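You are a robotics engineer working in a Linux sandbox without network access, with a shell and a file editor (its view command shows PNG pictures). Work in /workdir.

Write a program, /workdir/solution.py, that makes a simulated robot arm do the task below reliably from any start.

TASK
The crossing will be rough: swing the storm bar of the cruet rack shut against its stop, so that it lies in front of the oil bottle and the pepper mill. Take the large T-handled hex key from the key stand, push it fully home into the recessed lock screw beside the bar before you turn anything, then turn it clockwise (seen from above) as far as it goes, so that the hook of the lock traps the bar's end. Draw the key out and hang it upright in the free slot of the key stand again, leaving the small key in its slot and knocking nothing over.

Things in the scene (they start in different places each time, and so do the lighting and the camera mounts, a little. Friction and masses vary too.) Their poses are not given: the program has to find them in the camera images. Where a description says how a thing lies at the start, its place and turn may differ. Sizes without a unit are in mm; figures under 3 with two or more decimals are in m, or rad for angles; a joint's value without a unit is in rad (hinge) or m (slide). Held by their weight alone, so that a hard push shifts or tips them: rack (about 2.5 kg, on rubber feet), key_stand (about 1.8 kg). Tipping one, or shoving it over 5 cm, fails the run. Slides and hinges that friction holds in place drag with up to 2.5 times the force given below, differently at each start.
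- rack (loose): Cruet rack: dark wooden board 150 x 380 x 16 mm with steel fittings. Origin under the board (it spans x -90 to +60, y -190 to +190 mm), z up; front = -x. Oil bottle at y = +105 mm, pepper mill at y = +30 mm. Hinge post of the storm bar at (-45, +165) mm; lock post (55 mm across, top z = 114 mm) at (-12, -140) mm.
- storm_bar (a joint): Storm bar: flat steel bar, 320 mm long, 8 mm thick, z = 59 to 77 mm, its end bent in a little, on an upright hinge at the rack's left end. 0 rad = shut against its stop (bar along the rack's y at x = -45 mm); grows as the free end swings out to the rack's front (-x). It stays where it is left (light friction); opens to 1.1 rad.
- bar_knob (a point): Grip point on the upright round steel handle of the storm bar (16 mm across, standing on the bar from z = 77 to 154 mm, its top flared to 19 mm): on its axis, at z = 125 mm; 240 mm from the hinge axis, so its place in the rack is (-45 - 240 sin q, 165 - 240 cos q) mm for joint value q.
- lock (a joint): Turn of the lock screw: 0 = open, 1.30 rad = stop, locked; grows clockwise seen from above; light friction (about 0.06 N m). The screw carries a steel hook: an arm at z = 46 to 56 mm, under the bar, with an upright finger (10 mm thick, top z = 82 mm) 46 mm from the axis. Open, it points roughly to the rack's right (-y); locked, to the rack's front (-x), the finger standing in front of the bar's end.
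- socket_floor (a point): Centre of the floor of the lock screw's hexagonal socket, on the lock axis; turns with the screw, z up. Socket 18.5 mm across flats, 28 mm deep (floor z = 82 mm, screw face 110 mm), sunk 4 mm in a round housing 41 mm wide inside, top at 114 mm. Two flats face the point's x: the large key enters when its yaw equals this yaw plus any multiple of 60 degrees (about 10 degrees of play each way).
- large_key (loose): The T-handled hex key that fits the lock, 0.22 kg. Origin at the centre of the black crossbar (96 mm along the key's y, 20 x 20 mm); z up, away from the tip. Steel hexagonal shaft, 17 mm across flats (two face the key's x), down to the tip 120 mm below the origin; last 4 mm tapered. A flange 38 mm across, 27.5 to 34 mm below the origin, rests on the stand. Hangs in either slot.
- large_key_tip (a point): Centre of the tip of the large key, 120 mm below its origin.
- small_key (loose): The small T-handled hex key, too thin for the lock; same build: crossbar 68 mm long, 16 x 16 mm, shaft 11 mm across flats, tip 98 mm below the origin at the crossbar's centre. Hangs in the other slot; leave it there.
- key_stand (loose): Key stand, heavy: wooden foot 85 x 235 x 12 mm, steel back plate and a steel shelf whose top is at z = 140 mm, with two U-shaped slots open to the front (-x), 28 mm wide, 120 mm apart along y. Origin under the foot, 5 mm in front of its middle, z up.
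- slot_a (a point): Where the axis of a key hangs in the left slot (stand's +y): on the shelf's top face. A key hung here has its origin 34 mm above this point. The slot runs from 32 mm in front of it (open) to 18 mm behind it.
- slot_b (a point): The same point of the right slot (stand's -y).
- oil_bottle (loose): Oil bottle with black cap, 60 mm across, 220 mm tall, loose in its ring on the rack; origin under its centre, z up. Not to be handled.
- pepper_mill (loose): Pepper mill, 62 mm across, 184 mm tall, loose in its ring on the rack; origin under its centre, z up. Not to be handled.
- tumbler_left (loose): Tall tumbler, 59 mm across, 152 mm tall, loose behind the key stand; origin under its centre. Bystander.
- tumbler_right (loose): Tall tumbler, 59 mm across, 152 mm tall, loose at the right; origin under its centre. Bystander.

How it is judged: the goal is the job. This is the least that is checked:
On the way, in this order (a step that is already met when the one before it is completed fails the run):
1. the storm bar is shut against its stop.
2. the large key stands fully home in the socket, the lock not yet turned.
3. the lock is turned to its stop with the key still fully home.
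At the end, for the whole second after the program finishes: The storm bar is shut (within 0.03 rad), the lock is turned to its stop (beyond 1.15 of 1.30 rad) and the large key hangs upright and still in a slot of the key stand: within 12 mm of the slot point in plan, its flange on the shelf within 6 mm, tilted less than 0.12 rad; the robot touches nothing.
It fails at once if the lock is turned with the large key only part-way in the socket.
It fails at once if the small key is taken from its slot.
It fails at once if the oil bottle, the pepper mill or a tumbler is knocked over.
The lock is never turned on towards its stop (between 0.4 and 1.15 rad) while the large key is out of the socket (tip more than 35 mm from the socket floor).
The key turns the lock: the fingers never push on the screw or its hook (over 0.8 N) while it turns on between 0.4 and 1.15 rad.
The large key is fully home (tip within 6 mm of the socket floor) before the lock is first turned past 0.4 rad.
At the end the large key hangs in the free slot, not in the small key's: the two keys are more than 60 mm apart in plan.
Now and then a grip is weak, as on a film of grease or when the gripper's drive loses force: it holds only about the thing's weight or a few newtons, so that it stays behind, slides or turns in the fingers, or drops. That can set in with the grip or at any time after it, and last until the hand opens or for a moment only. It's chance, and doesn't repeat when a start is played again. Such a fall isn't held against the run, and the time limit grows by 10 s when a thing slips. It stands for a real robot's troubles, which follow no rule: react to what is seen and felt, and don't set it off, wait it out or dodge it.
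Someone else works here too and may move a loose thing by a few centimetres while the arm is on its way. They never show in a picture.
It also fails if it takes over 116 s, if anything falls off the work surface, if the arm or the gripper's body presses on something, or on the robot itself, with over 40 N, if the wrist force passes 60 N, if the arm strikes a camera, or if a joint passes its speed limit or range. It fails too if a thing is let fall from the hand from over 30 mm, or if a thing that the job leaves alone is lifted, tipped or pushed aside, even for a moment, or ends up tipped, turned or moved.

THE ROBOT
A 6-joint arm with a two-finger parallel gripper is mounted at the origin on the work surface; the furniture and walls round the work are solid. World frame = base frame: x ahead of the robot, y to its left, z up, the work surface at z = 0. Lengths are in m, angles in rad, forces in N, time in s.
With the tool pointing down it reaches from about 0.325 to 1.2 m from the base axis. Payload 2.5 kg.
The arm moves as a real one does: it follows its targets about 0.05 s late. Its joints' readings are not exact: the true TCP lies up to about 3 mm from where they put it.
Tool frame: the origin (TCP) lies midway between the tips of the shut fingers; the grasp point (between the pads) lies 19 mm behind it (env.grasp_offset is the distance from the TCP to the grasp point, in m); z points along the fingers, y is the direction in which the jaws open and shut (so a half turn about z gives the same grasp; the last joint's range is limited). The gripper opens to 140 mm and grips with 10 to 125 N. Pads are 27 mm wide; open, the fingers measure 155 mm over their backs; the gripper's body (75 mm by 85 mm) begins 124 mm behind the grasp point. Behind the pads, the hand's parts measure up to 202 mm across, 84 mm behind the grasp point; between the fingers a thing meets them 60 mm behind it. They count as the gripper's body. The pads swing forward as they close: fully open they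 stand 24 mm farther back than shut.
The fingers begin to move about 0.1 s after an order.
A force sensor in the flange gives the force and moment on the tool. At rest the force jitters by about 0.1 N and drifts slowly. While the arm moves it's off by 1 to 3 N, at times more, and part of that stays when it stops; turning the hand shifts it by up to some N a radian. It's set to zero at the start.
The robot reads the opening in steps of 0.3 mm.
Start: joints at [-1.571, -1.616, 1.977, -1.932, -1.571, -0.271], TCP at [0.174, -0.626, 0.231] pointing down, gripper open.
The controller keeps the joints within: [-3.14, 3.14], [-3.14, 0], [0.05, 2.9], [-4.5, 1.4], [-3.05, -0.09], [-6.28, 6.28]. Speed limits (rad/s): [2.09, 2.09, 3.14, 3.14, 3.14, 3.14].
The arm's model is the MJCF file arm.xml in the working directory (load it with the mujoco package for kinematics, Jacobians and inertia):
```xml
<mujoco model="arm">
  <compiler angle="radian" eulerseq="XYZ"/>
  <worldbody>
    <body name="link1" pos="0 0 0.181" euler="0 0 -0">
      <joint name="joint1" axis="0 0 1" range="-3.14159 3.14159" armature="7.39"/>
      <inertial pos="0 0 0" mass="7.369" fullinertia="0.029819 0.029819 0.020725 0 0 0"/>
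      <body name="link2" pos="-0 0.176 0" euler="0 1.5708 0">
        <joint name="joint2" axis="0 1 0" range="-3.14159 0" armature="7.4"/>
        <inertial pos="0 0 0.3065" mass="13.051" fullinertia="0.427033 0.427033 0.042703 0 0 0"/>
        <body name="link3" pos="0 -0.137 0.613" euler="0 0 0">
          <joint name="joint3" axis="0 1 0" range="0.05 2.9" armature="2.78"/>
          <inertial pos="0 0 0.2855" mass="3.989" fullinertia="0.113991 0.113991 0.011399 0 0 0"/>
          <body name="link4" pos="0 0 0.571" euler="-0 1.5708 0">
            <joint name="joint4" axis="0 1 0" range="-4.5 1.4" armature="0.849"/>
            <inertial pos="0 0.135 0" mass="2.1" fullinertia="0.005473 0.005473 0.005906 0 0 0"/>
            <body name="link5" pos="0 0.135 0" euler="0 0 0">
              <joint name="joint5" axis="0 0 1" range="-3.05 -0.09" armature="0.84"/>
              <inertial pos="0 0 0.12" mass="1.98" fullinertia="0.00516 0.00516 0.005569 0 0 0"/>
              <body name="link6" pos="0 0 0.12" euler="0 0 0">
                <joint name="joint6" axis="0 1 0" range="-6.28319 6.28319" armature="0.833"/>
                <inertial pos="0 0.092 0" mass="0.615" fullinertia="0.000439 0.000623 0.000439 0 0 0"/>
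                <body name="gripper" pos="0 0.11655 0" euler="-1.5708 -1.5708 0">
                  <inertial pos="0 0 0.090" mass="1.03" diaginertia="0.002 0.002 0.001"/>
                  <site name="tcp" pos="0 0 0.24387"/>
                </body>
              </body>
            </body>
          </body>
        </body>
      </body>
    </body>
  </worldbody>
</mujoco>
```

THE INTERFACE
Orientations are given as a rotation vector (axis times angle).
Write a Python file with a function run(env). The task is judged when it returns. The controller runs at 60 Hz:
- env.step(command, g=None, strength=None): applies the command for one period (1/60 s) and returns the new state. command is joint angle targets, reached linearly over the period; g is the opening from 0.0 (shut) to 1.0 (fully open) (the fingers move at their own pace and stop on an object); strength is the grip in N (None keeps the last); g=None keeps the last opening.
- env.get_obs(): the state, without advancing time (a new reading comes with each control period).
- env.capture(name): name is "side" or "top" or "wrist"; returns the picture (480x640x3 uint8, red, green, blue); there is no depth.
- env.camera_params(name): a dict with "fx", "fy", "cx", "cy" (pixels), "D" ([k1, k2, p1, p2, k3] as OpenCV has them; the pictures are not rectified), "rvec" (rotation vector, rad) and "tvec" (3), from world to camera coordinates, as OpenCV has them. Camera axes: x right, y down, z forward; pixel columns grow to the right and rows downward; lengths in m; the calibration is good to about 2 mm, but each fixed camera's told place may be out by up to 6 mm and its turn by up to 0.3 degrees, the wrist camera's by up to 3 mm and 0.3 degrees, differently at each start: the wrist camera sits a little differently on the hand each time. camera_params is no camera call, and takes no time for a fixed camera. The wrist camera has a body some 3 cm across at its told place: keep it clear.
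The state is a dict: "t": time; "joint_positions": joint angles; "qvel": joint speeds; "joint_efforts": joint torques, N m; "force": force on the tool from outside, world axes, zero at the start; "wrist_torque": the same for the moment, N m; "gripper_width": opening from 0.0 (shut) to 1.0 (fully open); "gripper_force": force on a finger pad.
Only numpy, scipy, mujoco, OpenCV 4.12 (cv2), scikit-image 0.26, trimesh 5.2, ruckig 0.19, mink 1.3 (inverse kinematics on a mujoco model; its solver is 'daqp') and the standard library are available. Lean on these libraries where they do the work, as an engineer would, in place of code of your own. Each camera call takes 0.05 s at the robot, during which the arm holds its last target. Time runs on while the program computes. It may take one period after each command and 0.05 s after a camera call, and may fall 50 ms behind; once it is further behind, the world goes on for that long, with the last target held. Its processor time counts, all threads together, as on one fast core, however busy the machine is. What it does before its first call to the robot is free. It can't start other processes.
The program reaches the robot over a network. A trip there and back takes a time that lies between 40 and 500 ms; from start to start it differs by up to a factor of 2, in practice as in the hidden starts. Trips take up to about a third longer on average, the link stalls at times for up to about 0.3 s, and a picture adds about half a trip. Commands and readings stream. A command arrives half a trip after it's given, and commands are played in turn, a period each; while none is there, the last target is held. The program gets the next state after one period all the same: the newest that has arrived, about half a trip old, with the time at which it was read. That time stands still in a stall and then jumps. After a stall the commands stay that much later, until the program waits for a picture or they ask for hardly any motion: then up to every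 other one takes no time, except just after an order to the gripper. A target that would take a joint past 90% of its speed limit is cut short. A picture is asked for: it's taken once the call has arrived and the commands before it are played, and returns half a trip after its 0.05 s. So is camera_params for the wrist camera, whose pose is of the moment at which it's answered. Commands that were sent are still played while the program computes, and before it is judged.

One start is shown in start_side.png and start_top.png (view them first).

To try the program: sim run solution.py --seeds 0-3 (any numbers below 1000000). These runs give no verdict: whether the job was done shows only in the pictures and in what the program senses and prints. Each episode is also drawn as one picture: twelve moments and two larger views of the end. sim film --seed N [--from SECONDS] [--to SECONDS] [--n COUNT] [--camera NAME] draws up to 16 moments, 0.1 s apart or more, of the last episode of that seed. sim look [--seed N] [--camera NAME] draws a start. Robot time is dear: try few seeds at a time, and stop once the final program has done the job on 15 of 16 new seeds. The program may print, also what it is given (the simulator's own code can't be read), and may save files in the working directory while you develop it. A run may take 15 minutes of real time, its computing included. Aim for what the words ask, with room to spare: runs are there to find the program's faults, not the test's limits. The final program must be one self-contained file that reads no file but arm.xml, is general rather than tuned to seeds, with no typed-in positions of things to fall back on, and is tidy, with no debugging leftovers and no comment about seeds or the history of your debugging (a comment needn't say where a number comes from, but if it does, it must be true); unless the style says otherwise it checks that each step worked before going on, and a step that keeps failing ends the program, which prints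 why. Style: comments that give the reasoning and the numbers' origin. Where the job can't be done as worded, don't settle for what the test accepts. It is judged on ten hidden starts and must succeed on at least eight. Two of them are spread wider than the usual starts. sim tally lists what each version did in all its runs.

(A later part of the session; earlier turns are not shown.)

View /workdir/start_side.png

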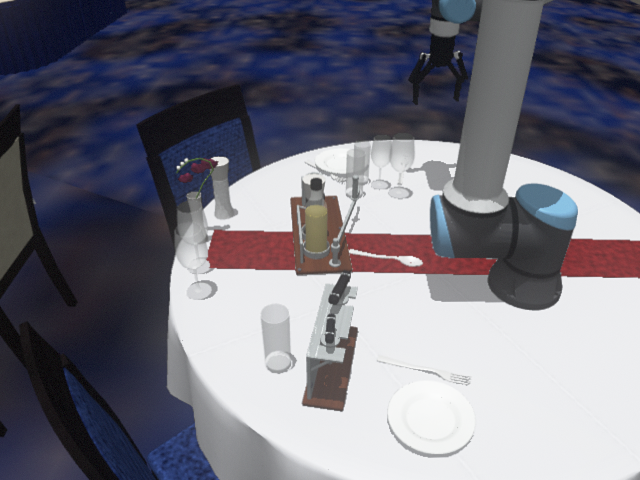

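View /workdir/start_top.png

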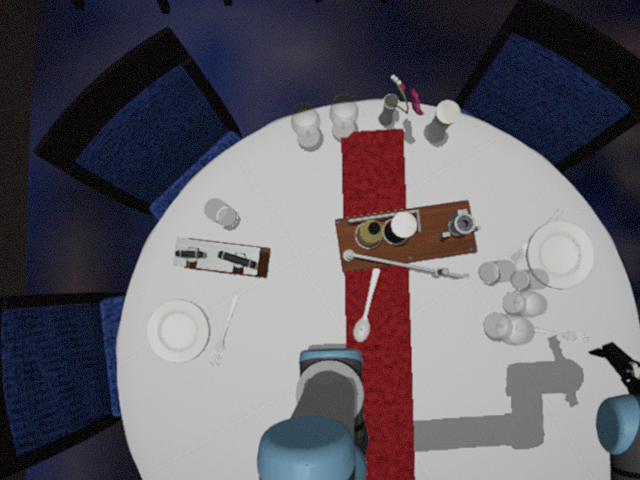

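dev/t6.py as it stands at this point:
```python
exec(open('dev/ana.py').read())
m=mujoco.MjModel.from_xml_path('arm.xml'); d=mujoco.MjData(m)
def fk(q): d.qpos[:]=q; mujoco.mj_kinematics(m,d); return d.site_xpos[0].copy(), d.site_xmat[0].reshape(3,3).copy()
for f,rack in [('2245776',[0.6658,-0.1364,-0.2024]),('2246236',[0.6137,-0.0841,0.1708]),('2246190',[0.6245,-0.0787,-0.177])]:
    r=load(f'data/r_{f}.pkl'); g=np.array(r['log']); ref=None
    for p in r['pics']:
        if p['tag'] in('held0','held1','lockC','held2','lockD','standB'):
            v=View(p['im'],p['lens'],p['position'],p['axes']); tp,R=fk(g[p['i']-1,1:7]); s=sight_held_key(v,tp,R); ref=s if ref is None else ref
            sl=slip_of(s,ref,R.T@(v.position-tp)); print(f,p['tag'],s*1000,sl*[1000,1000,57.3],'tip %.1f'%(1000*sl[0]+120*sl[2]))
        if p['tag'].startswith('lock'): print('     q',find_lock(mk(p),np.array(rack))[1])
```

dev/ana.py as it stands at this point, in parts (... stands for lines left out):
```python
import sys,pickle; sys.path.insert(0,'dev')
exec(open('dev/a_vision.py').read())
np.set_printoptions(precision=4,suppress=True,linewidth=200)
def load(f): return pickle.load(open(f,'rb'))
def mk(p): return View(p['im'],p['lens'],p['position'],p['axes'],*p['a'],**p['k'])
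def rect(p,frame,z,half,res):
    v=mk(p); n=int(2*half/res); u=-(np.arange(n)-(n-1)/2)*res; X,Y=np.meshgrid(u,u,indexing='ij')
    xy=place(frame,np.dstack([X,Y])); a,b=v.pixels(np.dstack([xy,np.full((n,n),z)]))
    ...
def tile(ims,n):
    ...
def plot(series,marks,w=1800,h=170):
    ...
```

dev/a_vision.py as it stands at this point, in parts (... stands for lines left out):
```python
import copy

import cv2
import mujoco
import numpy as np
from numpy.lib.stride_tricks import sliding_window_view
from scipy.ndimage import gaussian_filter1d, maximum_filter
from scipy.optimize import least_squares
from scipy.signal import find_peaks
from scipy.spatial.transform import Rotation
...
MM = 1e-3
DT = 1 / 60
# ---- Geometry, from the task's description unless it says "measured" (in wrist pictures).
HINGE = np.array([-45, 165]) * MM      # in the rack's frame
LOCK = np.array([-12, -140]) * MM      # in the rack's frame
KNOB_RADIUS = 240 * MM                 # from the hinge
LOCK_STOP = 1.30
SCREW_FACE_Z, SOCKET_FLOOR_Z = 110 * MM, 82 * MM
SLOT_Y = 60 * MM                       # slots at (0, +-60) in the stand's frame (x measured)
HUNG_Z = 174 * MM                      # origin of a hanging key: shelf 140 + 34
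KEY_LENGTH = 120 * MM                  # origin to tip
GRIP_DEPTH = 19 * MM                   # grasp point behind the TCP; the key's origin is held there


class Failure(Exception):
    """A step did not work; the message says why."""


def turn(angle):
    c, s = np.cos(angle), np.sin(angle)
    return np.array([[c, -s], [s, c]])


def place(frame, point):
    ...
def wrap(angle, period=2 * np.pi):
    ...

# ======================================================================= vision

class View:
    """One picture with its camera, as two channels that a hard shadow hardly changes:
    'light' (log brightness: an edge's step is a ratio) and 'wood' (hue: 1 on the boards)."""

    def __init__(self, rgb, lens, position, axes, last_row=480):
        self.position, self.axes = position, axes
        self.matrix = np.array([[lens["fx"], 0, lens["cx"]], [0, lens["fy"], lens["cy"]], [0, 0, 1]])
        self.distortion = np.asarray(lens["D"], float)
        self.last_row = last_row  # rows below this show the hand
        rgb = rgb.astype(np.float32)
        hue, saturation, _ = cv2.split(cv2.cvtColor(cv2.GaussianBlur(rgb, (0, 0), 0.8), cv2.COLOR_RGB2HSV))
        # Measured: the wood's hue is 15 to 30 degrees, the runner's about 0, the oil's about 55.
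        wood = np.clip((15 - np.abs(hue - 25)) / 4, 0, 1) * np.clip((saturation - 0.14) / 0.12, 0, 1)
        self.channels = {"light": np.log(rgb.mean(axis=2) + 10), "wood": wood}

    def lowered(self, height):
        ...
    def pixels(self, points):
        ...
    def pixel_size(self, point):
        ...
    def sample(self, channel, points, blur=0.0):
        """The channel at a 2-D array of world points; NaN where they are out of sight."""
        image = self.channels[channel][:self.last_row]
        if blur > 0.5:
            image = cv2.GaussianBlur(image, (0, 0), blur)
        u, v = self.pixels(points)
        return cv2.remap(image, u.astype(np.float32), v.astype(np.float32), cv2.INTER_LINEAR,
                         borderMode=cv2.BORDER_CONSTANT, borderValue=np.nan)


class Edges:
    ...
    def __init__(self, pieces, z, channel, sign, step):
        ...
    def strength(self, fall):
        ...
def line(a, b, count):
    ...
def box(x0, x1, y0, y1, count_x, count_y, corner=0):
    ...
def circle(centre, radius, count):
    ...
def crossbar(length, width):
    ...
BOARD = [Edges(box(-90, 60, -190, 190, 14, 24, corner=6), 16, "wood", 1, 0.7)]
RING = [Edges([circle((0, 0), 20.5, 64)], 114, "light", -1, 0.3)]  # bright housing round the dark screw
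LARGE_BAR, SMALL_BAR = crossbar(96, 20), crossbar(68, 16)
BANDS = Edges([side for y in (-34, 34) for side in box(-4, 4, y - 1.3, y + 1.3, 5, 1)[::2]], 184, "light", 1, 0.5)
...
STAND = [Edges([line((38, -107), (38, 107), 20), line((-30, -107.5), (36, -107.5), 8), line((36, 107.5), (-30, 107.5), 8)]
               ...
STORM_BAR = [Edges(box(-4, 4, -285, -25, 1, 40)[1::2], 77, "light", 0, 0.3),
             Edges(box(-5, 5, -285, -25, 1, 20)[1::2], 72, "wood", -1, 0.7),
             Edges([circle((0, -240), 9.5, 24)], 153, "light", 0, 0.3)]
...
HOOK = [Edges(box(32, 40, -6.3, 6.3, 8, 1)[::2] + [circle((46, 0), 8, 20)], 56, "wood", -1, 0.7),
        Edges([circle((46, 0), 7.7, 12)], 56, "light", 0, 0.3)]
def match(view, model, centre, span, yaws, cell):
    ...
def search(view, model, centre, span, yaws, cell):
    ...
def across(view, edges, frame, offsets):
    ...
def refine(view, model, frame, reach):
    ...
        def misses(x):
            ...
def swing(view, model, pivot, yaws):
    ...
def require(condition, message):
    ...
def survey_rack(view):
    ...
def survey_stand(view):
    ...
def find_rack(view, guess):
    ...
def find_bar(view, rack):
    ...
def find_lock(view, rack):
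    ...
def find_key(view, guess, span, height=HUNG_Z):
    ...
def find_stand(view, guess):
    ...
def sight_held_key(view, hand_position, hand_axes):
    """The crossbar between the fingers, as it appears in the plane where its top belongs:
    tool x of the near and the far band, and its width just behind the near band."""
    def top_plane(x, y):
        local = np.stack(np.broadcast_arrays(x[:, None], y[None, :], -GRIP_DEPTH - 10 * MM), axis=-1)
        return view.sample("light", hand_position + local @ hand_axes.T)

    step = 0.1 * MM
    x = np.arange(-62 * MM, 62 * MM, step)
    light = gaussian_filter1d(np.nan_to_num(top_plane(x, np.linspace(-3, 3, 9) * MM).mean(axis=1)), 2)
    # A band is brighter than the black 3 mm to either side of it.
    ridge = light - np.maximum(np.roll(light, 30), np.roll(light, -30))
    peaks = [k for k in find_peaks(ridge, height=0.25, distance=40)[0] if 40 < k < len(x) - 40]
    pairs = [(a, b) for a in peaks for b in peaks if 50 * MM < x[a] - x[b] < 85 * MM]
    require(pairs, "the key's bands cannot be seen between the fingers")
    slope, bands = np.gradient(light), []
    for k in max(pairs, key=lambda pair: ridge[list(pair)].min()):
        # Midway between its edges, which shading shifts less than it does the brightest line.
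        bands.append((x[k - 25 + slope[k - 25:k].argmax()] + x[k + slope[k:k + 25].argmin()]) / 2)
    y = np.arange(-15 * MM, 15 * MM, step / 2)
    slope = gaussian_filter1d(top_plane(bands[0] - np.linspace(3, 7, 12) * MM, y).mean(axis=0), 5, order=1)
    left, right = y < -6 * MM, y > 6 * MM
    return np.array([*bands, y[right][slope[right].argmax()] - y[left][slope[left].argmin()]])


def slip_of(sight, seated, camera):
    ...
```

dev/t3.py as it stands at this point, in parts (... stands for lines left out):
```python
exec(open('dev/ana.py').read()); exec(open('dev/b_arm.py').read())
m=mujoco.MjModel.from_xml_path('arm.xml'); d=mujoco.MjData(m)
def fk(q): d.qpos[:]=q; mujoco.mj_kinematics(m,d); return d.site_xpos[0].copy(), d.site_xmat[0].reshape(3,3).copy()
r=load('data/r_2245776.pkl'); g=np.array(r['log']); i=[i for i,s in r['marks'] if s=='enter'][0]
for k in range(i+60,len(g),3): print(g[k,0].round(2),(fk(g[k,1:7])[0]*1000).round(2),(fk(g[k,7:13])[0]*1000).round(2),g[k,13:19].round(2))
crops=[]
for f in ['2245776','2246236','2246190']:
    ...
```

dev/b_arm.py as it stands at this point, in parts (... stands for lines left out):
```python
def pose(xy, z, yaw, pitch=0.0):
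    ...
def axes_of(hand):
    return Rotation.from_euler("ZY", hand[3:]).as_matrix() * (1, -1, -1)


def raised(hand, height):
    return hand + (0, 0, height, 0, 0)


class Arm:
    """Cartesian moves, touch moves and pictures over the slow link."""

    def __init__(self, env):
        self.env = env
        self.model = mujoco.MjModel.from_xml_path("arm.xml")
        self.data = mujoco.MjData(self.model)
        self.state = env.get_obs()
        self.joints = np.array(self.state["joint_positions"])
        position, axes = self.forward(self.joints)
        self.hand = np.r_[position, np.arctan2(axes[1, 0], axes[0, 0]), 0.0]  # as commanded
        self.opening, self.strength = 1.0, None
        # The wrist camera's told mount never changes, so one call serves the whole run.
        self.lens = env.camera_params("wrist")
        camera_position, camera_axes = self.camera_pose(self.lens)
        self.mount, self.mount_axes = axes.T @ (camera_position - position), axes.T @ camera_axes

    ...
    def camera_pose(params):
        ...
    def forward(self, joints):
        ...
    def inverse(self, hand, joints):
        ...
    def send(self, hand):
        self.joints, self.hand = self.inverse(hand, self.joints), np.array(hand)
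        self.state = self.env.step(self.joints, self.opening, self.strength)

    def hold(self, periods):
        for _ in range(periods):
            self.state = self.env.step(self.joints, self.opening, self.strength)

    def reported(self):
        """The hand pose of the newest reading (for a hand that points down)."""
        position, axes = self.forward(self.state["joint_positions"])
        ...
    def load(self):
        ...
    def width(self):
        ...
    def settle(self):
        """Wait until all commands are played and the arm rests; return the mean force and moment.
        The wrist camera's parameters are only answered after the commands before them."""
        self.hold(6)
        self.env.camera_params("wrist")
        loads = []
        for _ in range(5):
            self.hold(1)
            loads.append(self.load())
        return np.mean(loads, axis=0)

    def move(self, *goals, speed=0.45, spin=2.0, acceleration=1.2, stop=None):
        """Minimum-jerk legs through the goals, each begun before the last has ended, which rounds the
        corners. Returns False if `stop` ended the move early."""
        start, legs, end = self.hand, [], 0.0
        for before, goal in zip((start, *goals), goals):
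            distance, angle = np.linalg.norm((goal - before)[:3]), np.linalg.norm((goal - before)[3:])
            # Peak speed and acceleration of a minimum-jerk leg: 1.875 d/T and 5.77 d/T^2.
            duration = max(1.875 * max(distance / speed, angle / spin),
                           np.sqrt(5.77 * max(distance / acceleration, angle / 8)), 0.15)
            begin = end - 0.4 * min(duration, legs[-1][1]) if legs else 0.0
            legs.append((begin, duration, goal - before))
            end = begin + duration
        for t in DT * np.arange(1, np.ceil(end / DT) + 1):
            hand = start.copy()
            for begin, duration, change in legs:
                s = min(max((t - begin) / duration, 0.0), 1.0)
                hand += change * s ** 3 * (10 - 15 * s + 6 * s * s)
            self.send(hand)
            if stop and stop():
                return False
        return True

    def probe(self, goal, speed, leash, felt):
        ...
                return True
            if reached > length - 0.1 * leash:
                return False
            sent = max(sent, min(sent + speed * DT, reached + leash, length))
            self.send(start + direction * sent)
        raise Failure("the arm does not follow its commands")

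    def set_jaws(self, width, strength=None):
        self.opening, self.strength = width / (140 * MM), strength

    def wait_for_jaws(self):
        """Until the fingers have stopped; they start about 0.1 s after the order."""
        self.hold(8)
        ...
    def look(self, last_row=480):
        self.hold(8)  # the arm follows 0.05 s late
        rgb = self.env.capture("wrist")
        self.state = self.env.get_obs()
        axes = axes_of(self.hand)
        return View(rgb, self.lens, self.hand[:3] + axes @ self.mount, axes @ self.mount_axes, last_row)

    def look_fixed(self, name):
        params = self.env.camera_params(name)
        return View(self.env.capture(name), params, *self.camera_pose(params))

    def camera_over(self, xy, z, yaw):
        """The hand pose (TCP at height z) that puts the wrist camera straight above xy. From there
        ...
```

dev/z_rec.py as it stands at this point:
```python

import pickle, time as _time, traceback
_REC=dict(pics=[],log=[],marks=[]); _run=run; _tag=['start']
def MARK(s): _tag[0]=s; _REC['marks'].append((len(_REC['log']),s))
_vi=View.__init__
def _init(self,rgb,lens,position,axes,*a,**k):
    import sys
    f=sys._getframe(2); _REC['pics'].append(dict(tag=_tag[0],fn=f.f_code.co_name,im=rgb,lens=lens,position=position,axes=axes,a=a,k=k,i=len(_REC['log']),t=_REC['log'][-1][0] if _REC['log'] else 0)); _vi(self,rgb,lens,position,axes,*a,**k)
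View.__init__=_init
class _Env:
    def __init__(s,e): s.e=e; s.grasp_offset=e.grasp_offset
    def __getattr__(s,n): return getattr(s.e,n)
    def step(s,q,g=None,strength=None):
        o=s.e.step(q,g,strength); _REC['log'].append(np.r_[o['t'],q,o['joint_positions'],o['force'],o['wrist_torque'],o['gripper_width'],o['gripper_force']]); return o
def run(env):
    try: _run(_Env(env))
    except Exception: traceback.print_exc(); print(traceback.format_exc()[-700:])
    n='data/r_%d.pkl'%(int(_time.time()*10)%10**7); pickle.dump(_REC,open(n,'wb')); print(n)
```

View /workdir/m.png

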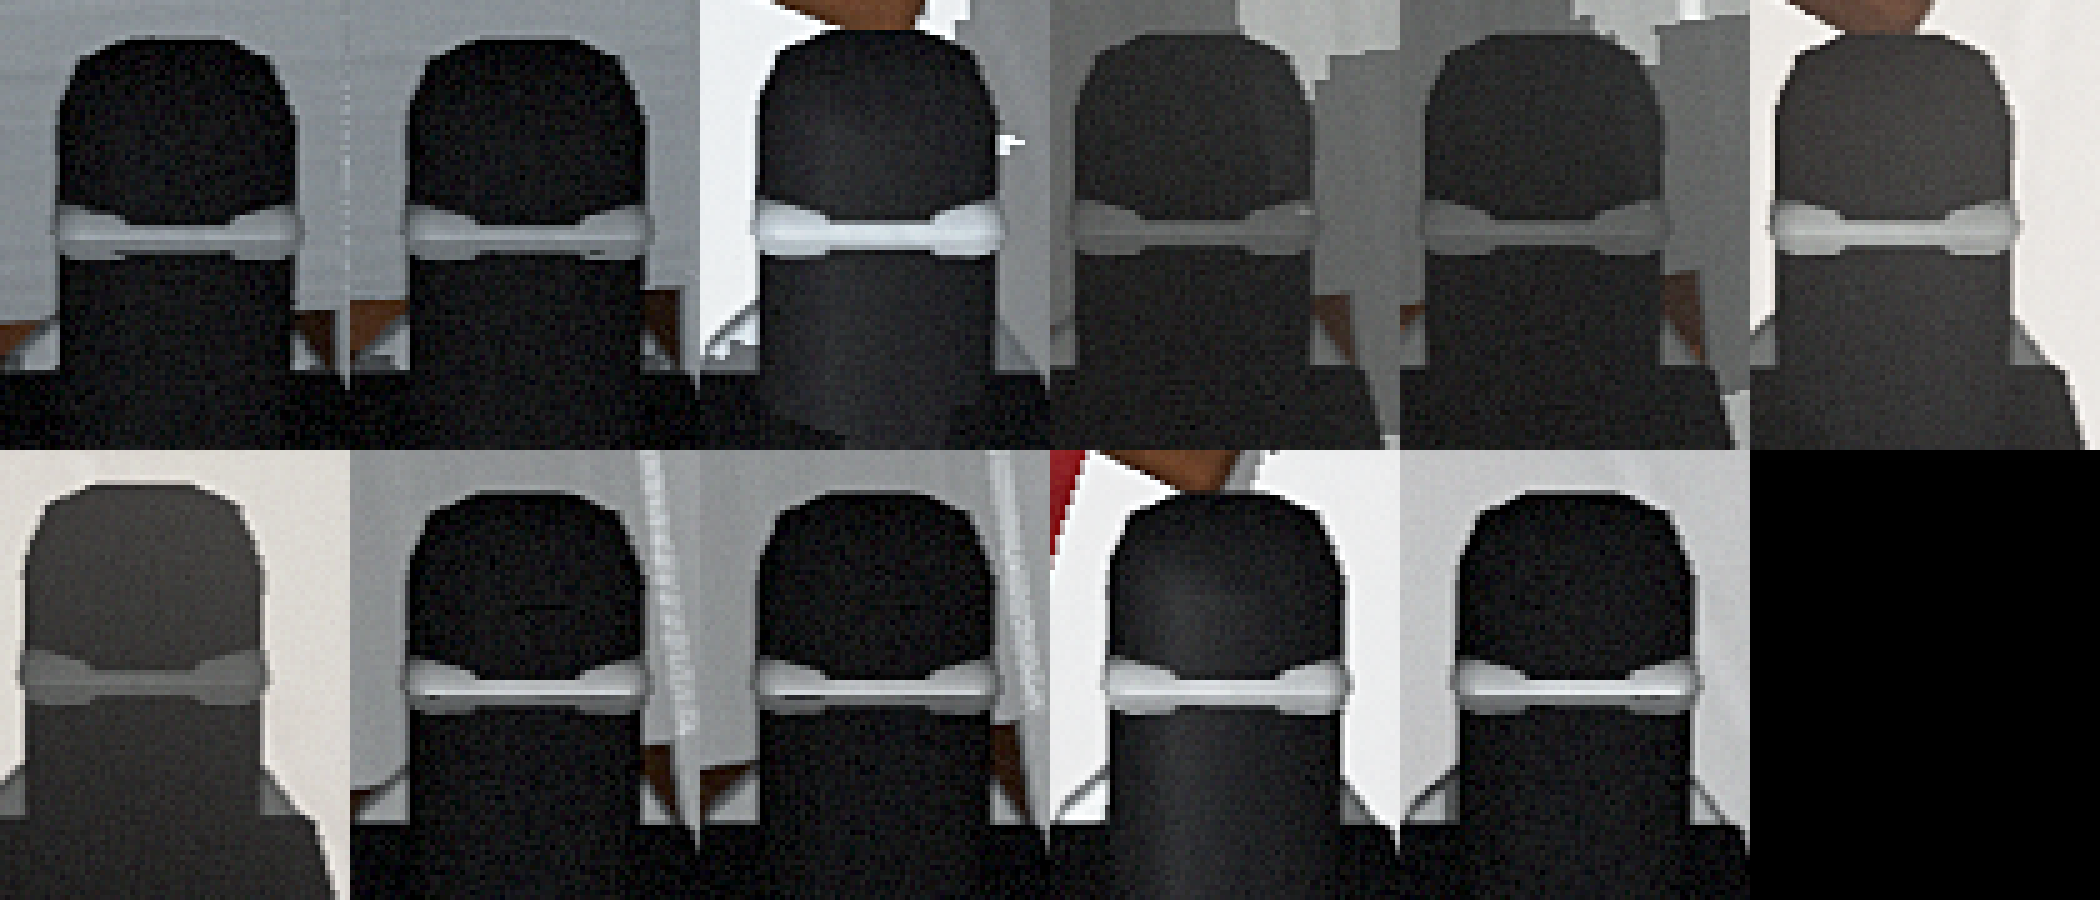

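```bash
cd /workdir; cat >> dev/t6.py <<'E'
r=load(f'data/r_2246236.pkl'); g=np.array(r['log'])
for p in r['pics']:
    if p['tag'] in('held0','held1'):
        v=mk(p); tp,R=fk(g[p['i']-1,1:7]); y=np.arange(-15,15,.5)*MM; x=np.array([31,29,27])*MM
        print(np.exp(v.sample('light',tp+np.stack(np.broadcast_arrays(x[:,None],y[None],-.029),-1)@R.T)).round().astype(int)-10)
E
python dev/t6.py | tail -14
```

```text
     q 1.2899999999999991
2246190 standB [ 33.7 -34.2  19. ] [-0.1918  0.3267 -0.3152] tip -0.9
[[100  97  95  97  96  96  96  95 100  93  48  29  34  27  28  35  27  28  31  32  36  30  31  28  29  30  33  35  33  31  35  34  32  31  33  28  26  32  34  36  26  33  37  41  33  34  36  30  34
   74  98  96  97  97  96  99  99  98  96  99]
 [ 97  97  96  97  97  96  94  98  96  96  49  27  32  31  30  30  31  30  31  31  33  34  33  30  31  28  30  32  28  32  30  30  30  31  30  30  30  35  34  33  33  31  32  32  35  33  31  34  30
   75  99  98  98  95  85  87  96  98  98  98]
 [ 98  97  97  97  94  96  96  93  94  86  37  27  34  28  29  28  25  29  30  30  26  35  28  32  31  31  32  28  30  27  33  29  30  31  30  29  33  34  32  34  30  32  35  28  34  31  31  33  33
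   42  47  42  45  42  46  59  87  97  98  99]]
[[ 97  94  97  98  96  95  97  97  99  97  48  33  35  34  37  31  34  29  32  34  34  34  33  36  30  32  37  32  32  32  37  35  35  31  36  32  34  35  29  37  38  35  36  35  30  36  36  34  36
   77 102 101  99  98  95  93  97 100  94 100]
 [ 99  94  96  98  97  95  95  94  95  95  48  27  27  34  34  31  29  34  31  33  32  31  29  29  27  29  34  32  26  31  33  32  29  32  34  32  31  34  34  33  33  34  34  34  34  31  34  36  36
   41  47  48  47  45  50  70  92 100  96  98]
 [ 41  41  41  38  44  45  45  37  44  54  37  28  30  29  30  32  26  32  31  30  32  32  29  32  29  30  31  28  35  33  30  33  29  28  34  35  35  31  29  32  30  29  35  35  30  34  30  34  35
   43  47  43  45  49  48  54  82  97  96  97]]
```

```bash
cd /workdir; python - <<'E'
s=open('dev/a_vision.py').read()
a=s.index("    y = np.arange(-15 * MM")
s=s[:a]+'''    y = np.arange(-15 * MM, 15 * MM, step)
    rows = bands[0] + np.array([-4, -3.5, -3, 3, 3.5, 4]) * MM
    slope = gaussian_filter1d(np.exp(top_plane(rows, y)), 3, axis=1, order=1)
    left, right = y < -6 * MM, y > 6 * MM
    return np.array([*bands, np.median(y[right][slope[:, right].argmax(axis=1)] - y[left][slope[:, left].argmin(axis=1)])])


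def slip_of(sight, seated, camera):
    """How far the key has moved in the fingers since the sight `seated`: its origin's shift along the
    tool's x and z, and its lean (tip towards +x). The flat jaws allow no other motion."""
    if np.abs(sight - seated)[:2].max() < 0.3 * MM:  # the bands repeat to about 0.1 mm
        return np.zeros(3)
    top, half = -GRIP_DEPTH - 10 * MM, (seated[0] - seated[1]) / 2

    def misfit(slip):
        bands = (seated[:2].mean() + slip[0], slip[1] - GRIP_DEPTH) + np.array([[half, -10 * MM], [-half, -10 * MM]]) @ turn(slip[2])
        scale = (top - camera[2]) / (bands[:, 1] - camera[2])
        expected = np.r_[camera[0] + (bands[:, 0] - camera[0]) * scale, seated[2] * scale[0]]
        # The width is the weakest cue, so add what is likely: weight pulls the key down and swings it,
        # but hardly shifts it sideways.
        return np.r_[(expected - sight) / (0.1 * MM, 0.1 * MM, 0.2 * MM), slip / (1.5 * MM, 15 * MM, 0.15)]

    return least_squares(misfit, np.zeros(3), x_scale=(MM, MM, 0.01)).x

'''
s=s.replace('''def turn(angle):''','''class Dropped(Failure):
    """The key has left the fingers."""


def turn(angle):''')
s=s.replace('''    def __init__(self, rgb, lens, position, axes, last_row=480):''','''    def __init__(self, rgb, lens, position, axes):''').replace("        self.last_row = last_row  # rows below this show the hand\n","").replace("[channel][:self.last_row]","[channel]")
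open('dev/a_vision.py','w').write(s)

s=open('dev/b_arm.py').read()
s=s.replace('''        self.joints, self.hand = self.inverse(hand, self.joints), np.array(hand)
        self.state = self.env.step(self.joints, self.opening, self.strength)

    def hold(self, periods):
        for _ in range(periods):
            self.state = self.env.step(self.joints, self.opening, self.strength)
''','''        self.joints, self.hand = self.inverse(hand, self.joints), np.array(hand)
        self.hold(1)

    def hold(self, periods):
        for _ in range(periods):
            self.state = self.env.step(self.joints, self.opening, self.strength)
            if self.holding and self.width() < 8 * MM:
                self.holding = False
                raise Dropped("the key has left the fingers")
''')
s=s.replace("self.opening, self.strength = 1.0, None","self.opening, self.strength, self.holding = 1.0, None, False")
s=s.replace('''        self.hold(6)
        self.env.camera_params("wrist")
        loads = []
        for _ in range(5):
''','''        self.hold(6)
        self.env.camera_params("wrist")
        return self.mean_load()

    def mean_load(self):
        loads = []
        for _ in range(4):
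''')
s=s.replace('''acceleration=1.2, stop=None):''','''acceleration=1.2):''').replace('''        corners. Returns False if `stop` ended the move early."""''','''        corners. A force that lasts ends the move; a stalling link gives only short jolts."""''')
s=s.replace('''        for t in DT * np''','''        before, pressed = self.load()[:3], 0
        for t in DT * np''').replace('''            if stop and stop():
                return False
        return True
''','''            pressed = pressed + 1 if np.linalg.norm(self.load()[:3] - before) > 22 else 0
            if pressed > 5:
                self.move(self.reported())
                raise Failure("the hand ran into something")
''').replace("for before, goal in zip((start, *goals), goals):","for change in np.diff([start, *goals], axis=0):").replace("(goal - before)[","change[").replace("goal - before))","change))")
a=s.index("    def set_jaws"); b=s.index("    def look_fixed")
s=s[:a]+'''    def set_jaws(self, width, strength):
        self.opening, self.strength, self.holding = width / (140 * MM), strength, False

    def wait_for_jaws(self):
        """Until the fingers have stopped; they start about 0.1 s after the order."""
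        self.hold(8)
        self.settle()
        widths = []
        while len(widths) < 6 or np.ptp(widths[-6:]) > 0.4 * MM and len(widths) < 120:
            self.hold(1)
            widths.append(self.width())

    def look(self):
        """A wrist picture. It is taken once all commands are played, so the arm then rests."""
        self.hold(8)  # the arm follows 0.05 s late
        rgb = self.env.capture("wrist")
        self.state = self.env.get_obs()
        axes = axes_of(self.hand)
        return View(rgb, self.lens, self.hand[:3] + axes @ self.mount, axes @ self.mount_axes)

'''+s[b:]
open('dev/b_arm.py','w').write(s)
E
cat > dev/c_task.py <<'E'

# ======================================================================= the job

JAWS_OPEN = 60 * MM    # 20 mm to spare on each side of the knob or the crossbar
GRIP = 40              # N; across 27 mm pads about 1 N m, three times what finding the lock's stop takes
SENSOR_TO_TCP = 0.244  # from arm.xml
CARRY_Z = 0.305        # TCP height at which the key's tip clears the stand's keys (top 182 mm) by 20 mm
LOCK_VIEW_Z = 0.275    # TCP height for pictures of the lock: the key's tip clears knob and tumblers (154 mm)
BAR_SHUT = 0.015       # rad; the bar's angle is seen to about 0.004, and the hook needs it nearly home
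LOCKED = LOCK_STOP - 0.07  # the hook's angle is seen to about 0.02


def side_force(load, lever):
    """Level force at `lever` below the sensor, from the moments: unlike the force readings they keep
    their zero while the arm moves."""
    return np.array([-load[4], load[3]]) / lever


class Job:
    """Each step starts from where the key is and says where it left it, so after a slip or a
    failed check the job simply goes on from there."""

    def __init__(self, env):
        self.arm = Arm(env)
        top = self.arm.look_fixed("top")
        self.rack = survey_rack(top)
        self.bar = find_bar(top, self.rack)
        self.stand, self.slot = survey_stand(top)
        self.lock, self.lock_angle = place(self.rack, LOCK), 0.0
        self.key_is = "in stand"  # or "in hand", "in socket", "lost"
        self.bar_pushed = self.calibrated = self.turned = self.done = False
        self.seated, self.slip, self.misses = None, np.zeros(3), 0

    def say(self, text):
        print(f"{self.arm.state['t']:5.1f} s  {text}")

    def next_step(self):
        locked = self.lock_angle > LOCKED
        bar_open = not locked and (self.bar > BAR_SHUT or not self.bar_pushed)
        if self.key_is == "lost":
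            return self.recover_key
        if self.key_is == "in socket":
            return self.work_lock
        if self.key_is == "in hand":
            # A key that keeps missing the socket sits badly in the hand; the stand sets it straight.
            return self.hang_key if locked or bar_open or self.misses > 1 else self.insert_key
        if locked:
            return self.check_key
        if bar_open:
            return self.shut_bar
        return self.take_key if self.calibrated else self.calibrate

    def do(self):
        failures = Counter()
        while not self.done:
            step = self.next_step()
            try:
                step()
            except Failure as failure:
                self.say(f"{step.__name__}: {failure}")
                failures[step.__name__] += 1
                if isinstance(failure, Dropped):
                    self.key_is = "lost"
                require(failures[step.__name__] < 4, f"{step.__name__} failed four times, last because {failure}")

    # ------------------------------------------------------------------- getting about

    def travel(self, goal):
        """To a pose above the work: straight up first, and round the front of the bottles if they
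        lie between, since a held key hangs lower than their tops."""
        here, legs = self.arm.hand, []
        if np.linalg.norm(goal[:2] - here[:2]) < 0.15:
            height = min(goal[2], CARRY_Z)
        else:
            height = max(goal[2], CARRY_Z)
        if here[2] < height - 5 * MM:
            legs.append(raised(here, height - here[2]))
        left = [(turn(-self.rack[2]) @ (end[:2] - self.rack[:2]))[1] > 0.12 for end in (here, goal)]
        if left[0] != left[1] and self.arm.holding:
            corner = place(self.rack, (-0.15, 0.12))
            corner *= max(1.0, 0.36 / np.linalg.norm(corner))  # the arm reaches no nearer than 0.325
            legs.append(pose(corner, height, *(here[3:] + goal[3:]) / 2))
        if goal[2] < height - 40 * MM:
            legs.append(raised(goal, height - goal[2]))
        self.arm.move(*legs, goal)

    def view_lock(self, yaw):
        """Measure rack, bar and lock from straight above the lock, following it if it was moved."""
        for _ in range(3):
            self.travel(self.arm.camera_over(self.lock, LOCK_VIEW_Z + self.slip[1], yaw))
            view, before = self.arm.look(), self.lock
            self.rack = find_rack(view, self.rack)
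            self.lock = place(self.rack, LOCK)
            if np.linalg.norm(self.lock - before) < 15 * MM:
                self.lock, self.lock_angle = find_lock(view, self.rack)
                self.bar = find_bar(view, self.rack)
                return view
        raise Failure("the rack does not stay where it is seen")

    def view_stand(self):
        """Measure the stand from in front of it, where its foot shows under the shelf."""
        for _ in range(3):
            over = place(self.stand, (-0.12, 0.045))
            self.travel(self.arm.camera_over(over, CARRY_Z + self.slip[1], self.stand[2] + np.pi / 2))
            view, before = self.arm.look(), self.stand
            self.stand = find_stand(view, before)
            if np.linalg.norm((self.stand - before)[:2]) < 20 * MM:
                return view
        raise Failure("the key stand does not stay where it is seen")

    # ------------------------------------------------------------------- the storm bar

    def pad_at_knob(self, angle, z, gap=0.0):
        """The open hand astride the knob, its front pad `gap` short of the knob's 19 mm top."""
        bar = np.r_[place(self.rack, HINGE), self.rack[2] - angle]
        return pose(place(bar, (JAWS_OPEN / 2 - 9.5 * MM - gap, -KNOB_RADIUS)), z, bar[2] - np.pi / 2)

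    def shut_bar(self):
        """Push the knob round with one pad. Not gripping it leaves nothing that could drag the rack."""
        arm, push_z, gap = self.arm, 0.125, 18 * MM
        arm.set_jaws(JAWS_OPEN, 10)
        for _ in range(4):
            hover = self.pad_at_knob(self.bar, 0.215, gap)  # just above the pepper mill's top
            self.travel(hover)
            view = arm.look()
            self.rack = find_rack(view, self.rack)
            self.bar = find_bar(view, self.rack)
            if np.linalg.norm((self.pad_at_knob(self.bar, 0.215, gap) - hover)[:2]) < 15 * MM:
                break
        else:
            raise Failure("the knob does not stay where it is seen")
        free = arm.mean_load()
        arm.move(self.pad_at_knob(self.bar, 0.175, gap), self.pad_at_knob(self.bar, push_z, gap))
        # Briskly to 5 mm short of the stop (the knob is seen to about 3 mm), then by feel.
        first, last = self.bar + gap / KNOB_RADIUS, 0.02
        for share in np.linspace(0, 1, round((1 + 2 * first) / DT)):
            arm.send(self.pad_at_knob(first + (last - first) * smooth(share), push_z))
        # The bar drags with about 1 N; pushed at this height the rack would rock at about 10 N.
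        inward = turn(self.rack[2])[:, 0]
        felt = arm.probe(self.pad_at_knob(-0.04, push_z), 10 * MM, 2 * MM,
                         lambda: -side_force(arm.load() - free, SENSOR_TO_TCP - 0.025) @ inward > 3)
        clear = arm.hand - np.r_[12 * MM * inward, 0, 0, 0]
        arm.move(clear, raised(clear, 0.06))
        self.lock = place(self.rack, LOCK)
        self.view_lock(self.rack[2] - np.pi / 2)
        require(felt, "the bar's stop was not felt")
        require(self.bar < BAR_SHUT, f"the bar is still {self.bar:.3f} rad open")
        self.bar_pushed = True
        self.say(f"bar shut ({self.bar:.3f} rad)")

    def calibrate(self):
        """The wrist camera may sit 4 mm from where it is told, and the socket leaves 0.75 mm. Seen again
        after half a turn of the hand, the lock seems shifted by twice the camera's error."""
        first, yaw = self.lock, self.arm.hand[3]
        self.view_lock(yaw + np.pi if yaw < self.rack[2] else yaw - np.pi)
        error = (self.lock - first) / 2
        require(np.linalg.norm(error) < 7 * MM, "the rack moved between the two pictures")
        self.arm.mount = self.arm.mount - axes_of(self.arm.hand).T @ np.r_[error, 0]
        self.lock = self.lock - error
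        self.calibrated = True

    # ------------------------------------------------------------------- holding the key

    def upright(self, xy, tip_z, yaw):
        """The hand pose that holds the key plumb with its tip at xy and tip_z, however it has slipped."""
        hand = pose(xy, tip_z + KEY_LENGTH, yaw, self.slip[2])
        hand[:3] -= axes_of(hand) @ (self.slip[0], 0, self.slip[1] - GRIP_DEPTH)
        return hand

    def tip_z(self):
        return self.arm.hand[2] - self.upright((0, 0), 0.0, 0.0)[2]

    def grip(self):
        """Close on the crossbar of the resting key, and note how a well-seated key looks."""
        arm = self.arm
        arm.set_jaws(0.0, GRIP)
        arm.wait_for_jaws()
        try:
            # The pads give a little: the 20 mm crossbar reads 18.5 mm, so the small one would read under 16.
            require(17 * MM < arm.width() < 22 * MM, f"the jaws closed to {arm.width() / MM:.0f} mm")
            self.seated = sight_held_key(arm.look(), arm.hand[:3], axes_of(arm.hand))
            require(np.abs(self.seated[:2] - (34 * MM, -34 * MM)).max() < 3 * MM, "the key is not gripped at its middle")
        except Failure:
            self.release()
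            raise
        arm.holding = True

    def release(self):
        self.arm.set_jaws(JAWS_OPEN, GRIP)
        self.arm.wait_for_jaws()
        self.slip = np.zeros(3)

    def grip_is_sound(self, view):
        """Update where the key sits in the fingers; say whether it is still as it was gripped."""
        arm = self.arm
        self.slip = slip_of(sight_held_key(view, arm.hand[:3], axes_of(arm.hand)), self.seated, arm.mount)
        sound = np.all(np.abs(self.slip) < (2 * MM, 2 * MM, 0.025)) and arm.state["gripper_force"] > GRIP / 2
        if not sound:
            self.say(f"weak grip: key {self.slip[1] / MM:.1f} mm down, leaning {self.slip[2]:.2f} rad, "
                     f"pads at {arm.state['gripper_force']:.0f} N")
        return sound

    def lift_out(self):
        """Lift the key 12 mm, where it would only drop back into its seat, and see whether it came along."""
        self.arm.move(raised(self.arm.hand, 12 * MM), speed=0.05)
        if not self.grip_is_sound(self.arm.look()):
            self.release()
            raise Failure("the key did not come along")
        self.key_is = "in hand"

    def lower(self, depth, leash, free, limit=3.0):
        """Feel the way straight down; True on contact. Up and down the hand is stiff, 10 to 15 N a mm
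        (measured), so the leash must be short wherever a contact is expected."""
        arm = self.arm
        return arm.probe(raised(arm.hand, -depth), 6 * leash, leash,
                         lambda: np.linalg.norm((arm.load() - free)[:3]) > limit)

    # ------------------------------------------------------------------- stand to lock and back

    def take_key(self):
        arm = self.arm
        arm.set_jaws(JAWS_OPEN, GRIP)
        view = self.view_stand()
        key = find_key(view, self.stand, (55 * MM, 75 * MM))
        self.slot = np.copysign(SLOT_Y, (turn(-self.stand[2]) @ (key - self.stand)[:2])[1])
        # From as far above the key as the lock was seen, which is the range the calibration holds for.
        yaw = key[2] + np.pi / 2
        self.travel(arm.camera_over(key[:2], LOCK_VIEW_Z + 0.06, yaw))
        key = find_key(arm.look(), key, 40 * MM)
        grasp = self.upright(key[:2], HUNG_Z - KEY_LENGTH, key[2] + np.pi / 2)
        arm.move(raised(grasp, 0.05))
        require(np.linalg.norm((find_key(arm.look(), key, 40 * MM) - key)[:2]) < 4 * MM, "the key was moved")
        arm.move(grasp, speed=0.12)
        self.grip()
        self.lift_out()
        self.misses = 0
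        arm.move(self.upright(key[:2], SHELF_Z + 10 * MM, grasp[3]), speed=0.2)
        self.say("key taken")

    def key_yaw_for_lock(self):
        """The jaws close along the key's x, so its flats meet the socket's with the hand 30 degrees off
        the socket's yaw, give or take 60. Take the choice that keeps the key clear of the knob."""
        return self.rack[2] + 0.5 + wrap(np.pi / 6 - self.lock_angle - 0.5, np.pi / 3)

    def insert_key(self):
        arm = self.arm
        self.grip_is_sound(self.view_lock(self.key_yaw_for_lock()))
        if self.bar > BAR_SHUT or self.lock_angle > LOCKED:
            return
        yaw = self.key_yaw_for_lock()
        self.misses += 1
        # A last look 8 mm above the housing, for a rack that was moved or a key that slid on the way.
        arm.move(self.upright(self.lock, 0.165, yaw), self.upright(self.lock, SCREW_FACE_Z + 12 * MM, yaw))
        view = arm.look()
        self.grip_is_sound(view)
        require(np.linalg.norm(place(find_rack(view, self.rack), LOCK) - place(self.rack, LOCK)) < 6 * MM, "the rack was moved")
        arm.move(self.upright(self.lock, SCREW_FACE_Z + 2.5 * MM, yaw))
        free = arm.settle()
        self.enter(free)
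        self.key_is = "in socket"
        self.push_home(free)

    def enter(self, free):
        """Get the tip 7 mm into the socket. A sideways push means that the taper has found the rim, so
        give way to it. Otherwise the tip stands on the screw's face: try a little along the crossbar,
        the one direction in which the jaws do not centre the key."""
        arm, start = self.arm, self.arm.hand
        along = np.r_[turn(start[3])[:, 0], 0, 0, 0]
        for offset in np.array([0, 2.5, -2.5, 5, -5]) * MM:
            if offset:
                arm.move(raised(arm.hand, start[2] - arm.hand[2]), start + offset * along)
            for _ in range(4):
                if not self.lower(self.tip_z() - (SCREW_FACE_Z - 7 * MM), 1.8 * MM, free):
                    return
                if not self.give_way(free, 0.8):
                    break
        raise Failure("the key does not enter the socket")

    def give_way(self, free, least):
        """Shift along a sideways push on the key's tip, if there is one of `least` N."""
        push = side_force(self.arm.settle() - free, SENSOR_TO_TCP + KEY_LENGTH - GRIP_DEPTH)
        size = np.linalg.norm(push)
        if size > least:
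            shift = push / size * min(size * 0.4 * MM, 1.2 * MM)  # sideways the tip yields about 0.4 mm a N
            self.arm.move(self.arm.hand + np.r_[shift, 0, 0, 0])
        return size > least

    def push_home(self, free):
        """Down to the socket's floor, and 0.5 mm back so as not to press on it."""
        for _ in range(3):
            above = self.tip_z() - SOCKET_FLOOR_Z
            felt = above > 4 * MM and self.lower(above - 2.5 * MM, 3 * MM, free, 4.0)
            felt = felt or self.lower(self.tip_z() - SOCKET_FLOOR_Z + 3 * MM, 1.2 * MM, free)
            if not felt or self.tip_z() < SOCKET_FLOOR_Z + 2.5 * MM or not self.give_way(free, 0.8):
                break
        home = felt and abs(self.tip_z() - SOCKET_FLOOR_Z) < 2.5 * MM
        self.arm.move(raised(self.arm.hand, 0.5 * MM))
        if not (self.grip_is_sound(self.arm.look()) and home):
            self.release()  # by itself the key sinks to the floor and stands plumb
            raise Failure("the key is not surely home")
        self.say(f"key home ({(self.tip_z() - SOCKET_FLOOR_Z) / MM:+.1f} mm)")

    def regrip_in_socket(self):
        arm, height = self.arm, SOCKET_FLOOR_Z + KEY_LENGTH
        arm.set_jaws(JAWS_OPEN, GRIP)
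        guess = np.r_[self.lock, arm.hand[3] - np.pi / 2]
        above = self.upright(self.lock, SOCKET_FLOOR_Z + 0.05, arm.hand[3])
        arm.move(raised(arm.hand, max(above[2] - arm.hand[2], 0.0)), above)
        try:
            key = find_key(arm.look(), guess, 10 * MM, height)
            require(np.linalg.norm(key[:2] - self.lock) < 8 * MM, "the key is off the lock's axis")
        except Failure as failure:
            raise Dropped("the key does not stand in the socket") from failure
        arm.move(self.upright(self.lock, SOCKET_FLOOR_Z + 0.04, key[2] + np.pi / 2),
                 self.upright(self.lock, SOCKET_FLOOR_Z, key[2] + np.pi / 2), speed=0.12)
        free = arm.settle()
        self.grip()
        # Seen between the pads as a seated key is, it stands on the floor; a push confirms that.
        arm.move(raised(arm.hand, 1.5 * MM))
        self.push_home(free)

    def work_lock(self):
        """Turn the lock to its stop, draw the key, and look at the hook."""
        arm = self.arm
        if not arm.holding:
            self.regrip_in_socket()
        free = arm.mean_load()
        if not self.turned:
            # Friction is at most 0.15 N m. The grip winds up by about 0.4 rad a N m (measured), so the
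            # stop is met softly. Jaws that are prised apart or go slack have lost the key.
            def slack():
                return arm.width() > 22 * MM or arm.state["gripper_force"] < GRIP / 2

            felt = arm.probe(arm.hand - (0, 0, 0, LOCK_STOP + 0.7, 0), 0.6, 0.17,
                             lambda: (arm.load() - free)[5] > 0.33 or slack())
            self.turned = felt and not slack()
            if not self.turned:
                self.release()
                raise Failure("the lock's stop was not felt")
            # Back by the wind-up (0.13) and half the play (0.17), which frees the key and leaves the screw.
            arm.move(arm.hand + (0, 0, 0, 0.28, 0))
            self.give_way(free, 1.0)
        self.lift_out()
        self.turned, self.misses = False, 0
        arm.move(raised(arm.hand, 25 * MM), speed=0.1)
        self.grip_is_sound(self.view_lock(arm.hand[3]))
        require(self.lock_angle > LOCKED, f"the hook stands at only {self.lock_angle:.2f} rad")
        self.say(f"locked (hook {self.lock_angle:.2f} rad, bar {self.bar:.3f} rad)")

    def hang_key(self):
        arm = self.arm
        self.grip_is_sound(self.view_stand())
        slot, yaw = place(self.stand, (0, self.slot)), self.stand[2] + np.pi / 2
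        arm.move(self.upright(slot, CARRY_Z - 0.1, yaw), self.upright(slot, SHELF_Z + 12 * MM, yaw))
        self.grip_is_sound(arm.look())
        # The slot leaves the shaft 4 mm a side; only a key that leans in the fingers can miss it.
        for offset in np.array([0, 5, -5, 10, -10]) * MM:
            spot = place(self.stand, (0, self.slot + offset))
            arm.move(raised(arm.hand, max(SHELF_Z + 3 * MM - self.tip_z(), 0.0)), self.upright(spot, SHELF_Z + 3 * MM, yaw))
            free = arm.settle()
            if not self.lower(9 * MM, 1.8 * MM, free):
                break
        else:
            raise Failure("the key does not enter its slot")
        rest = HUNG_Z - KEY_LENGTH
        arm.move(self.upright(spot, rest + 20 * MM, yaw), speed=0.15)
        margin = 2.5 * MM if self.grip_is_sound(arm.look()) else 5 * MM
        arm.move(self.upright(spot, rest + margin, yaw))
        require(self.lower(2 * margin + MM, 1.2 * MM, arm.settle(), 1.5), "the shelf was not felt under the flange")
        self.release()
        self.key_is = "in stand"
        arm.move(raised(arm.hand, 0.06))

    def check_key(self):
        """The hanging key, seen from above the slot with the hand clear of it."""
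        slot = np.r_[place(self.stand, (0, self.slot)), self.stand[2]]
        self.travel(pose(slot, HUNG_Z + 0.045, slot[2] + np.pi / 2))
        try:
            key = find_key(self.arm.look(), slot, 20 * MM)
        except Failure as failure:
            raise Dropped("the key does not hang in its slot") from failure
        off = np.linalg.norm((key - slot)[:2])
        if off > 7 * MM:
            self.say(f"the key hangs {off / MM:.0f} mm off its place")
            self.take_key()
            return
        self.done = True
        self.say(f"key hung ({off / MM:.1f} mm from the slot's point)")

E
cat > dev/d_recover.py <<'E'
    def recover_key(self):
        arm = self.arm
        arm.set_jaws(JAWS_OPEN, GRIP)
        self.slip = np.zeros(3)
        arm.move(raised(arm.hand, 0.4 - arm.hand[2])); arm.look(); arm.look_fixed("top"); arm.look_fixed("side")
        raise SystemError("lost")

E
cat > dev/e_run.py <<'E'

def run(env):
    try:
        Job(env).do()
    except Failure as failure:
        print(f"Giving up: {failure}")
E
python - <<'E'
s=open('/workdir/dev/a_vision.py').read()
s=s.replace("import copy\n","import copy\nfrom collections import Counter\n").replace("HUNG_Z = 174 * MM                      # origin of a hanging key: shelf 140 + 34","SHELF_Z = 140 * MM\nHUNG_Z = SHELF_Z + 34 * MM             # origin of a hanging key")
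open('/workdir/dev/a_vision.py','w').write(s)
s=open('/workdir/dev/b_arm.py').read()
s=s.replace('''                s = min(max((t - begin) / duration, 0.0), 1.0)
                hand += change * s ** 3 * (10 - 15 * s + 6 * s * s)''','''                hand += change * smooth((t - begin) / duration)''').replace('''class Arm:''','''def smooth(share):
    """The minimum-jerk rise from 0 to 1."""
    s = min(max(share, 0.0), 1.0)
    return s ** 3 * (10 - 15 * s + 6 * s * s)


class Arm:''')
open('/workdir/dev/b_arm.py','w').write(s)
s=open('/workdir/dev/z_rec.py').read()
s=s.replace("class _Env:",'''def _wrap(name):
    f=getattr(Job,name)
    def g(self,*a,**k):
        MARK(name); _REC['job']=dict(rack=self.rack,stand=self.stand,slot=self.slot); return f(self,*a,**k)
    g.__name__=name; setattr(Job,name,g)
for _n in 'shut_bar calibrate take_key insert_key enter push_home work_lock hang_key check_key recover_key regrip_in_socket lift_out'.split(): _wrap(_n)
def _score(name):
    f=globals()[name]
    def g(view,model,*a):
        r=f(view,model,*a); _REC.setdefault('scores',[]).append((name,sys._getframe(1).f_code.co_name,len(_REC['pics'])-1,float(r[1]),r[0])); return r
    globals()[name]=g
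import sys
for _n in ('search','refine','swing'): _score(_n)
class _Env:''')
open('/workdir/dev/z_rec.py','w').write(s)
E
cat > dev/build.sh <<'E'
cd /workdir/dev; cat 0_head.py a_vision.py b_arm.py c_task.py d_recover.py e_run.py > ../solution.py; cat ../solution.py z_rec.py $1 > try.py
E
echo '"""Cruet rack."""' > dev/0_head.py; rm data/r_22457* data/r_22462* data/r_22461* 2>/dev/null; sh dev/build.sh; sim run dev/try.py --seeds 0-3
```

```text
seed 0: ran (41.9 s, 0.64 s of it while the program computed)
  peaks (forces smoothed over 0.04 s; joint_speed as a share of its limit): {'wrist_N': 11.62, 'joint_speed': 0.68}
  printed:
    Traceback (most recent call last):
      File "/workdir/dev/try.py", line 956, in run
        try: _run(_Env(env))
             ~~~~^^^^^^^^^^^
      File "/workdir/dev/try.py", line 925, in run
        Job(env).do()
        ~~~~~~~~~~~^^
      File "/workdir/dev/try.py", line 583, in do
        step()
        ~~~~^^
      File "/workdir/dev/try.py", line 940, in g
        MARK(name); _REC['job']=dict(rack=self.rack,stand=self.stand,slot=self.slot); return f(self,*a,**k)
                                                                                             ~^^^^^^^^^^^^^
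      File "/workdir/dev/try.py", line 920, in recover_key
        raise SystemError("lost")
    SystemError: lost
     11.6 s  bar shut (0.002 rad)
     24.6 s  key taken
     33.5 s  key home (+1.2 mm)
     37.6 s  work_lock: the lock's stop was not felt
     38.6 s  work_lock: the key does not stand in the socket
    Traceback (most recent call last):
      File "/workdir/dev/try.py", line 956, in run
        try: _run(_Env(env))
             ~~~~^^^^^^^^^^^
      File "/workdir/dev/try.py", line 925, in run
        Job(env).do()
        ~~~~~~~~~~~^^
      File "/workdir/dev/try.py", line 583, in do
        step()
        ~~~~^^
      File "/workdir/dev/try.py", line 940, in g
        MARK(name); _REC['job']=dict(rack=self.rack,stand=self.stand,slot=self.slot); return f(self,*a,**k)
                                                                                             ~^^^^^^^^^^^^^
      File "/workdir/dev/try.py", line 920, in recover_key
        raise SystemError("lost")
    SystemError: lost
    
    data/r_2251372.pkl
seed 1: ran (75.0 s, 0.87 s of it while the program computed)
  peaks (forces smoothed over 0.04 s; joint_speed as a share of its limit): {'wrist_N': 30.15, 'joint_speed': 0.67}
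  printed:
    Traceback (most recent call last):
      File "/workdir/dev/try.py", line 956, in run
        try: _run(_Env(env))
             ~~~~^^^^^^^^^^^
      File "/workdir/dev/try.py", line 925, in run
        Job(env).do()
        ~~~~~~~~~~~^^
      File "/workdir/dev/try.py", line 583, in do
        step()
        ~~~~^^
      File "/workdir/dev/try.py", line 940, in g
        MARK(name); _REC['job']=dict(rack=self.rack,stand=self.stand,slot=self.slot); return f(self,*a,**k)
                                                                                             ~^^^^^^^^^^^^^
      File "/workdir/dev/try.py", line 920, in recover_key
        raise SystemError("lost")
    SystemError: lost
     12.5 s  bar shut (0.002 rad)
     27.1 s  key taken
     37.7 s  key home (+1.0 mm)
     42.9 s  work_lock: the lock's stop was not felt
     47.9 s  key home (+1.1 mm)
     56.2 s  weak grip: key 15.4 mm down, leaning -0.59 rad, pads at 41 N
     56.2 s  work_lock: the hook stands at only 0.85 rad
     60.8 s  weak grip: key 14.2 mm down, leaning -0.61 rad, pads at 41 N
     62.5 s  weak grip: key 15.1 mm down, leaning -0.59 rad, pads at 41 N
     69.1 s  weak grip: key 15.2 mm down, leaning -0.59 rad, pads at 41 N
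     69.7 s  insert_key: the key is not surely home
     71.2 s  work_lock: the key does not stand in the socket
    Traceback (most recent call last):
      File "/workdir/dev/try.py", line 956, in run
        try: _run(_Env(env))
             ~~~~^^^^^^^^^^^
      File "/workdir/dev/try.py", line 925, in run
        Job(env).do()
        ~~~~~~~~~~~^^
      File "/workdir/dev/try.py", line 583, in do
        step()
        ~~~~^^
      File "/workdir/dev/try.py", line 940, in g
        MARK(name); _REC['job']=dict(rack=self.rack,stand=self.stand,slot=self.slot); return f(self,*a,**k)
                                                                                             ~^^^^^^^^^^^^^
      File "/workdir/dev/try.py", line 920, in recover_key
        raise SystemError("lost")
    SystemError: lost
    
    data/r_2251981.pkl
seed 2: stopped at 32.62 s: the force at the wrist passed 60 N (32.62 s, 0.62 s of it while the program computed)
  peaks (forces smoothed over 0.04 s; joint_speed as a share of its limit): {'wrist_N': 65.28, 'joint_speed': 0.68}
  printed:
     14.4 s  bar shut (-0.002 rad)
     28.0 s  key taken
     32.1 s  weak grip: key -22.2 mm down, leaning 0.20 rad, pads at 40 N
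seed 3: stopped at 69.63 s: the force at the wrist passed 60 N (69.63 s, 1.07 s of it while the program computed)
  peaks (forces smoothed over 0.04 s; joint_speed as a share of its limit): {'wrist_N': 64.55, 'joint_speed': 0.71}
  printed:
     12.3 s  bar shut (0.002 rad)
     21.7 s  take_key: the large key is not where it was expected
     29.6 s  key taken
     38.6 s  key home (+1.0 mm)
     46.5 s  weak grip: key 3.6 mm down, leaning 0.13 rad, pads at 40 N
     46.5 s  work_lock: the hook stands at only 0.92 rad
     48.4 s  weak grip: key -11.9 mm down, leaning 0.25 rad, pads at 40 N
     49.8 s  weak grip: key -2.4 mm down, leaning 0.17 rad, pads at 44 N
     65.4 s  insert_key: the arm does not follow its commands
     66.3 s  insert_key: the hand ran into something
     67.7 s  weak grip: key 1.0 mm down, leaning 0.06 rad, pads at 41 N
     69.2 s  weak grip: key -14.4 mm down, leaning 0.20 rad, pads at 41 N
seed 0 drawn, picture: /workdir/pics/film_10_0.png
seed 1 drawn, picture: /workdir/pics/film_10_1.png
seed 2 drawn, picture: /workdir/pics/film_10_2.png
seed 3 drawn, picture: /workdir/pics/film_10_3.png
4 run
```

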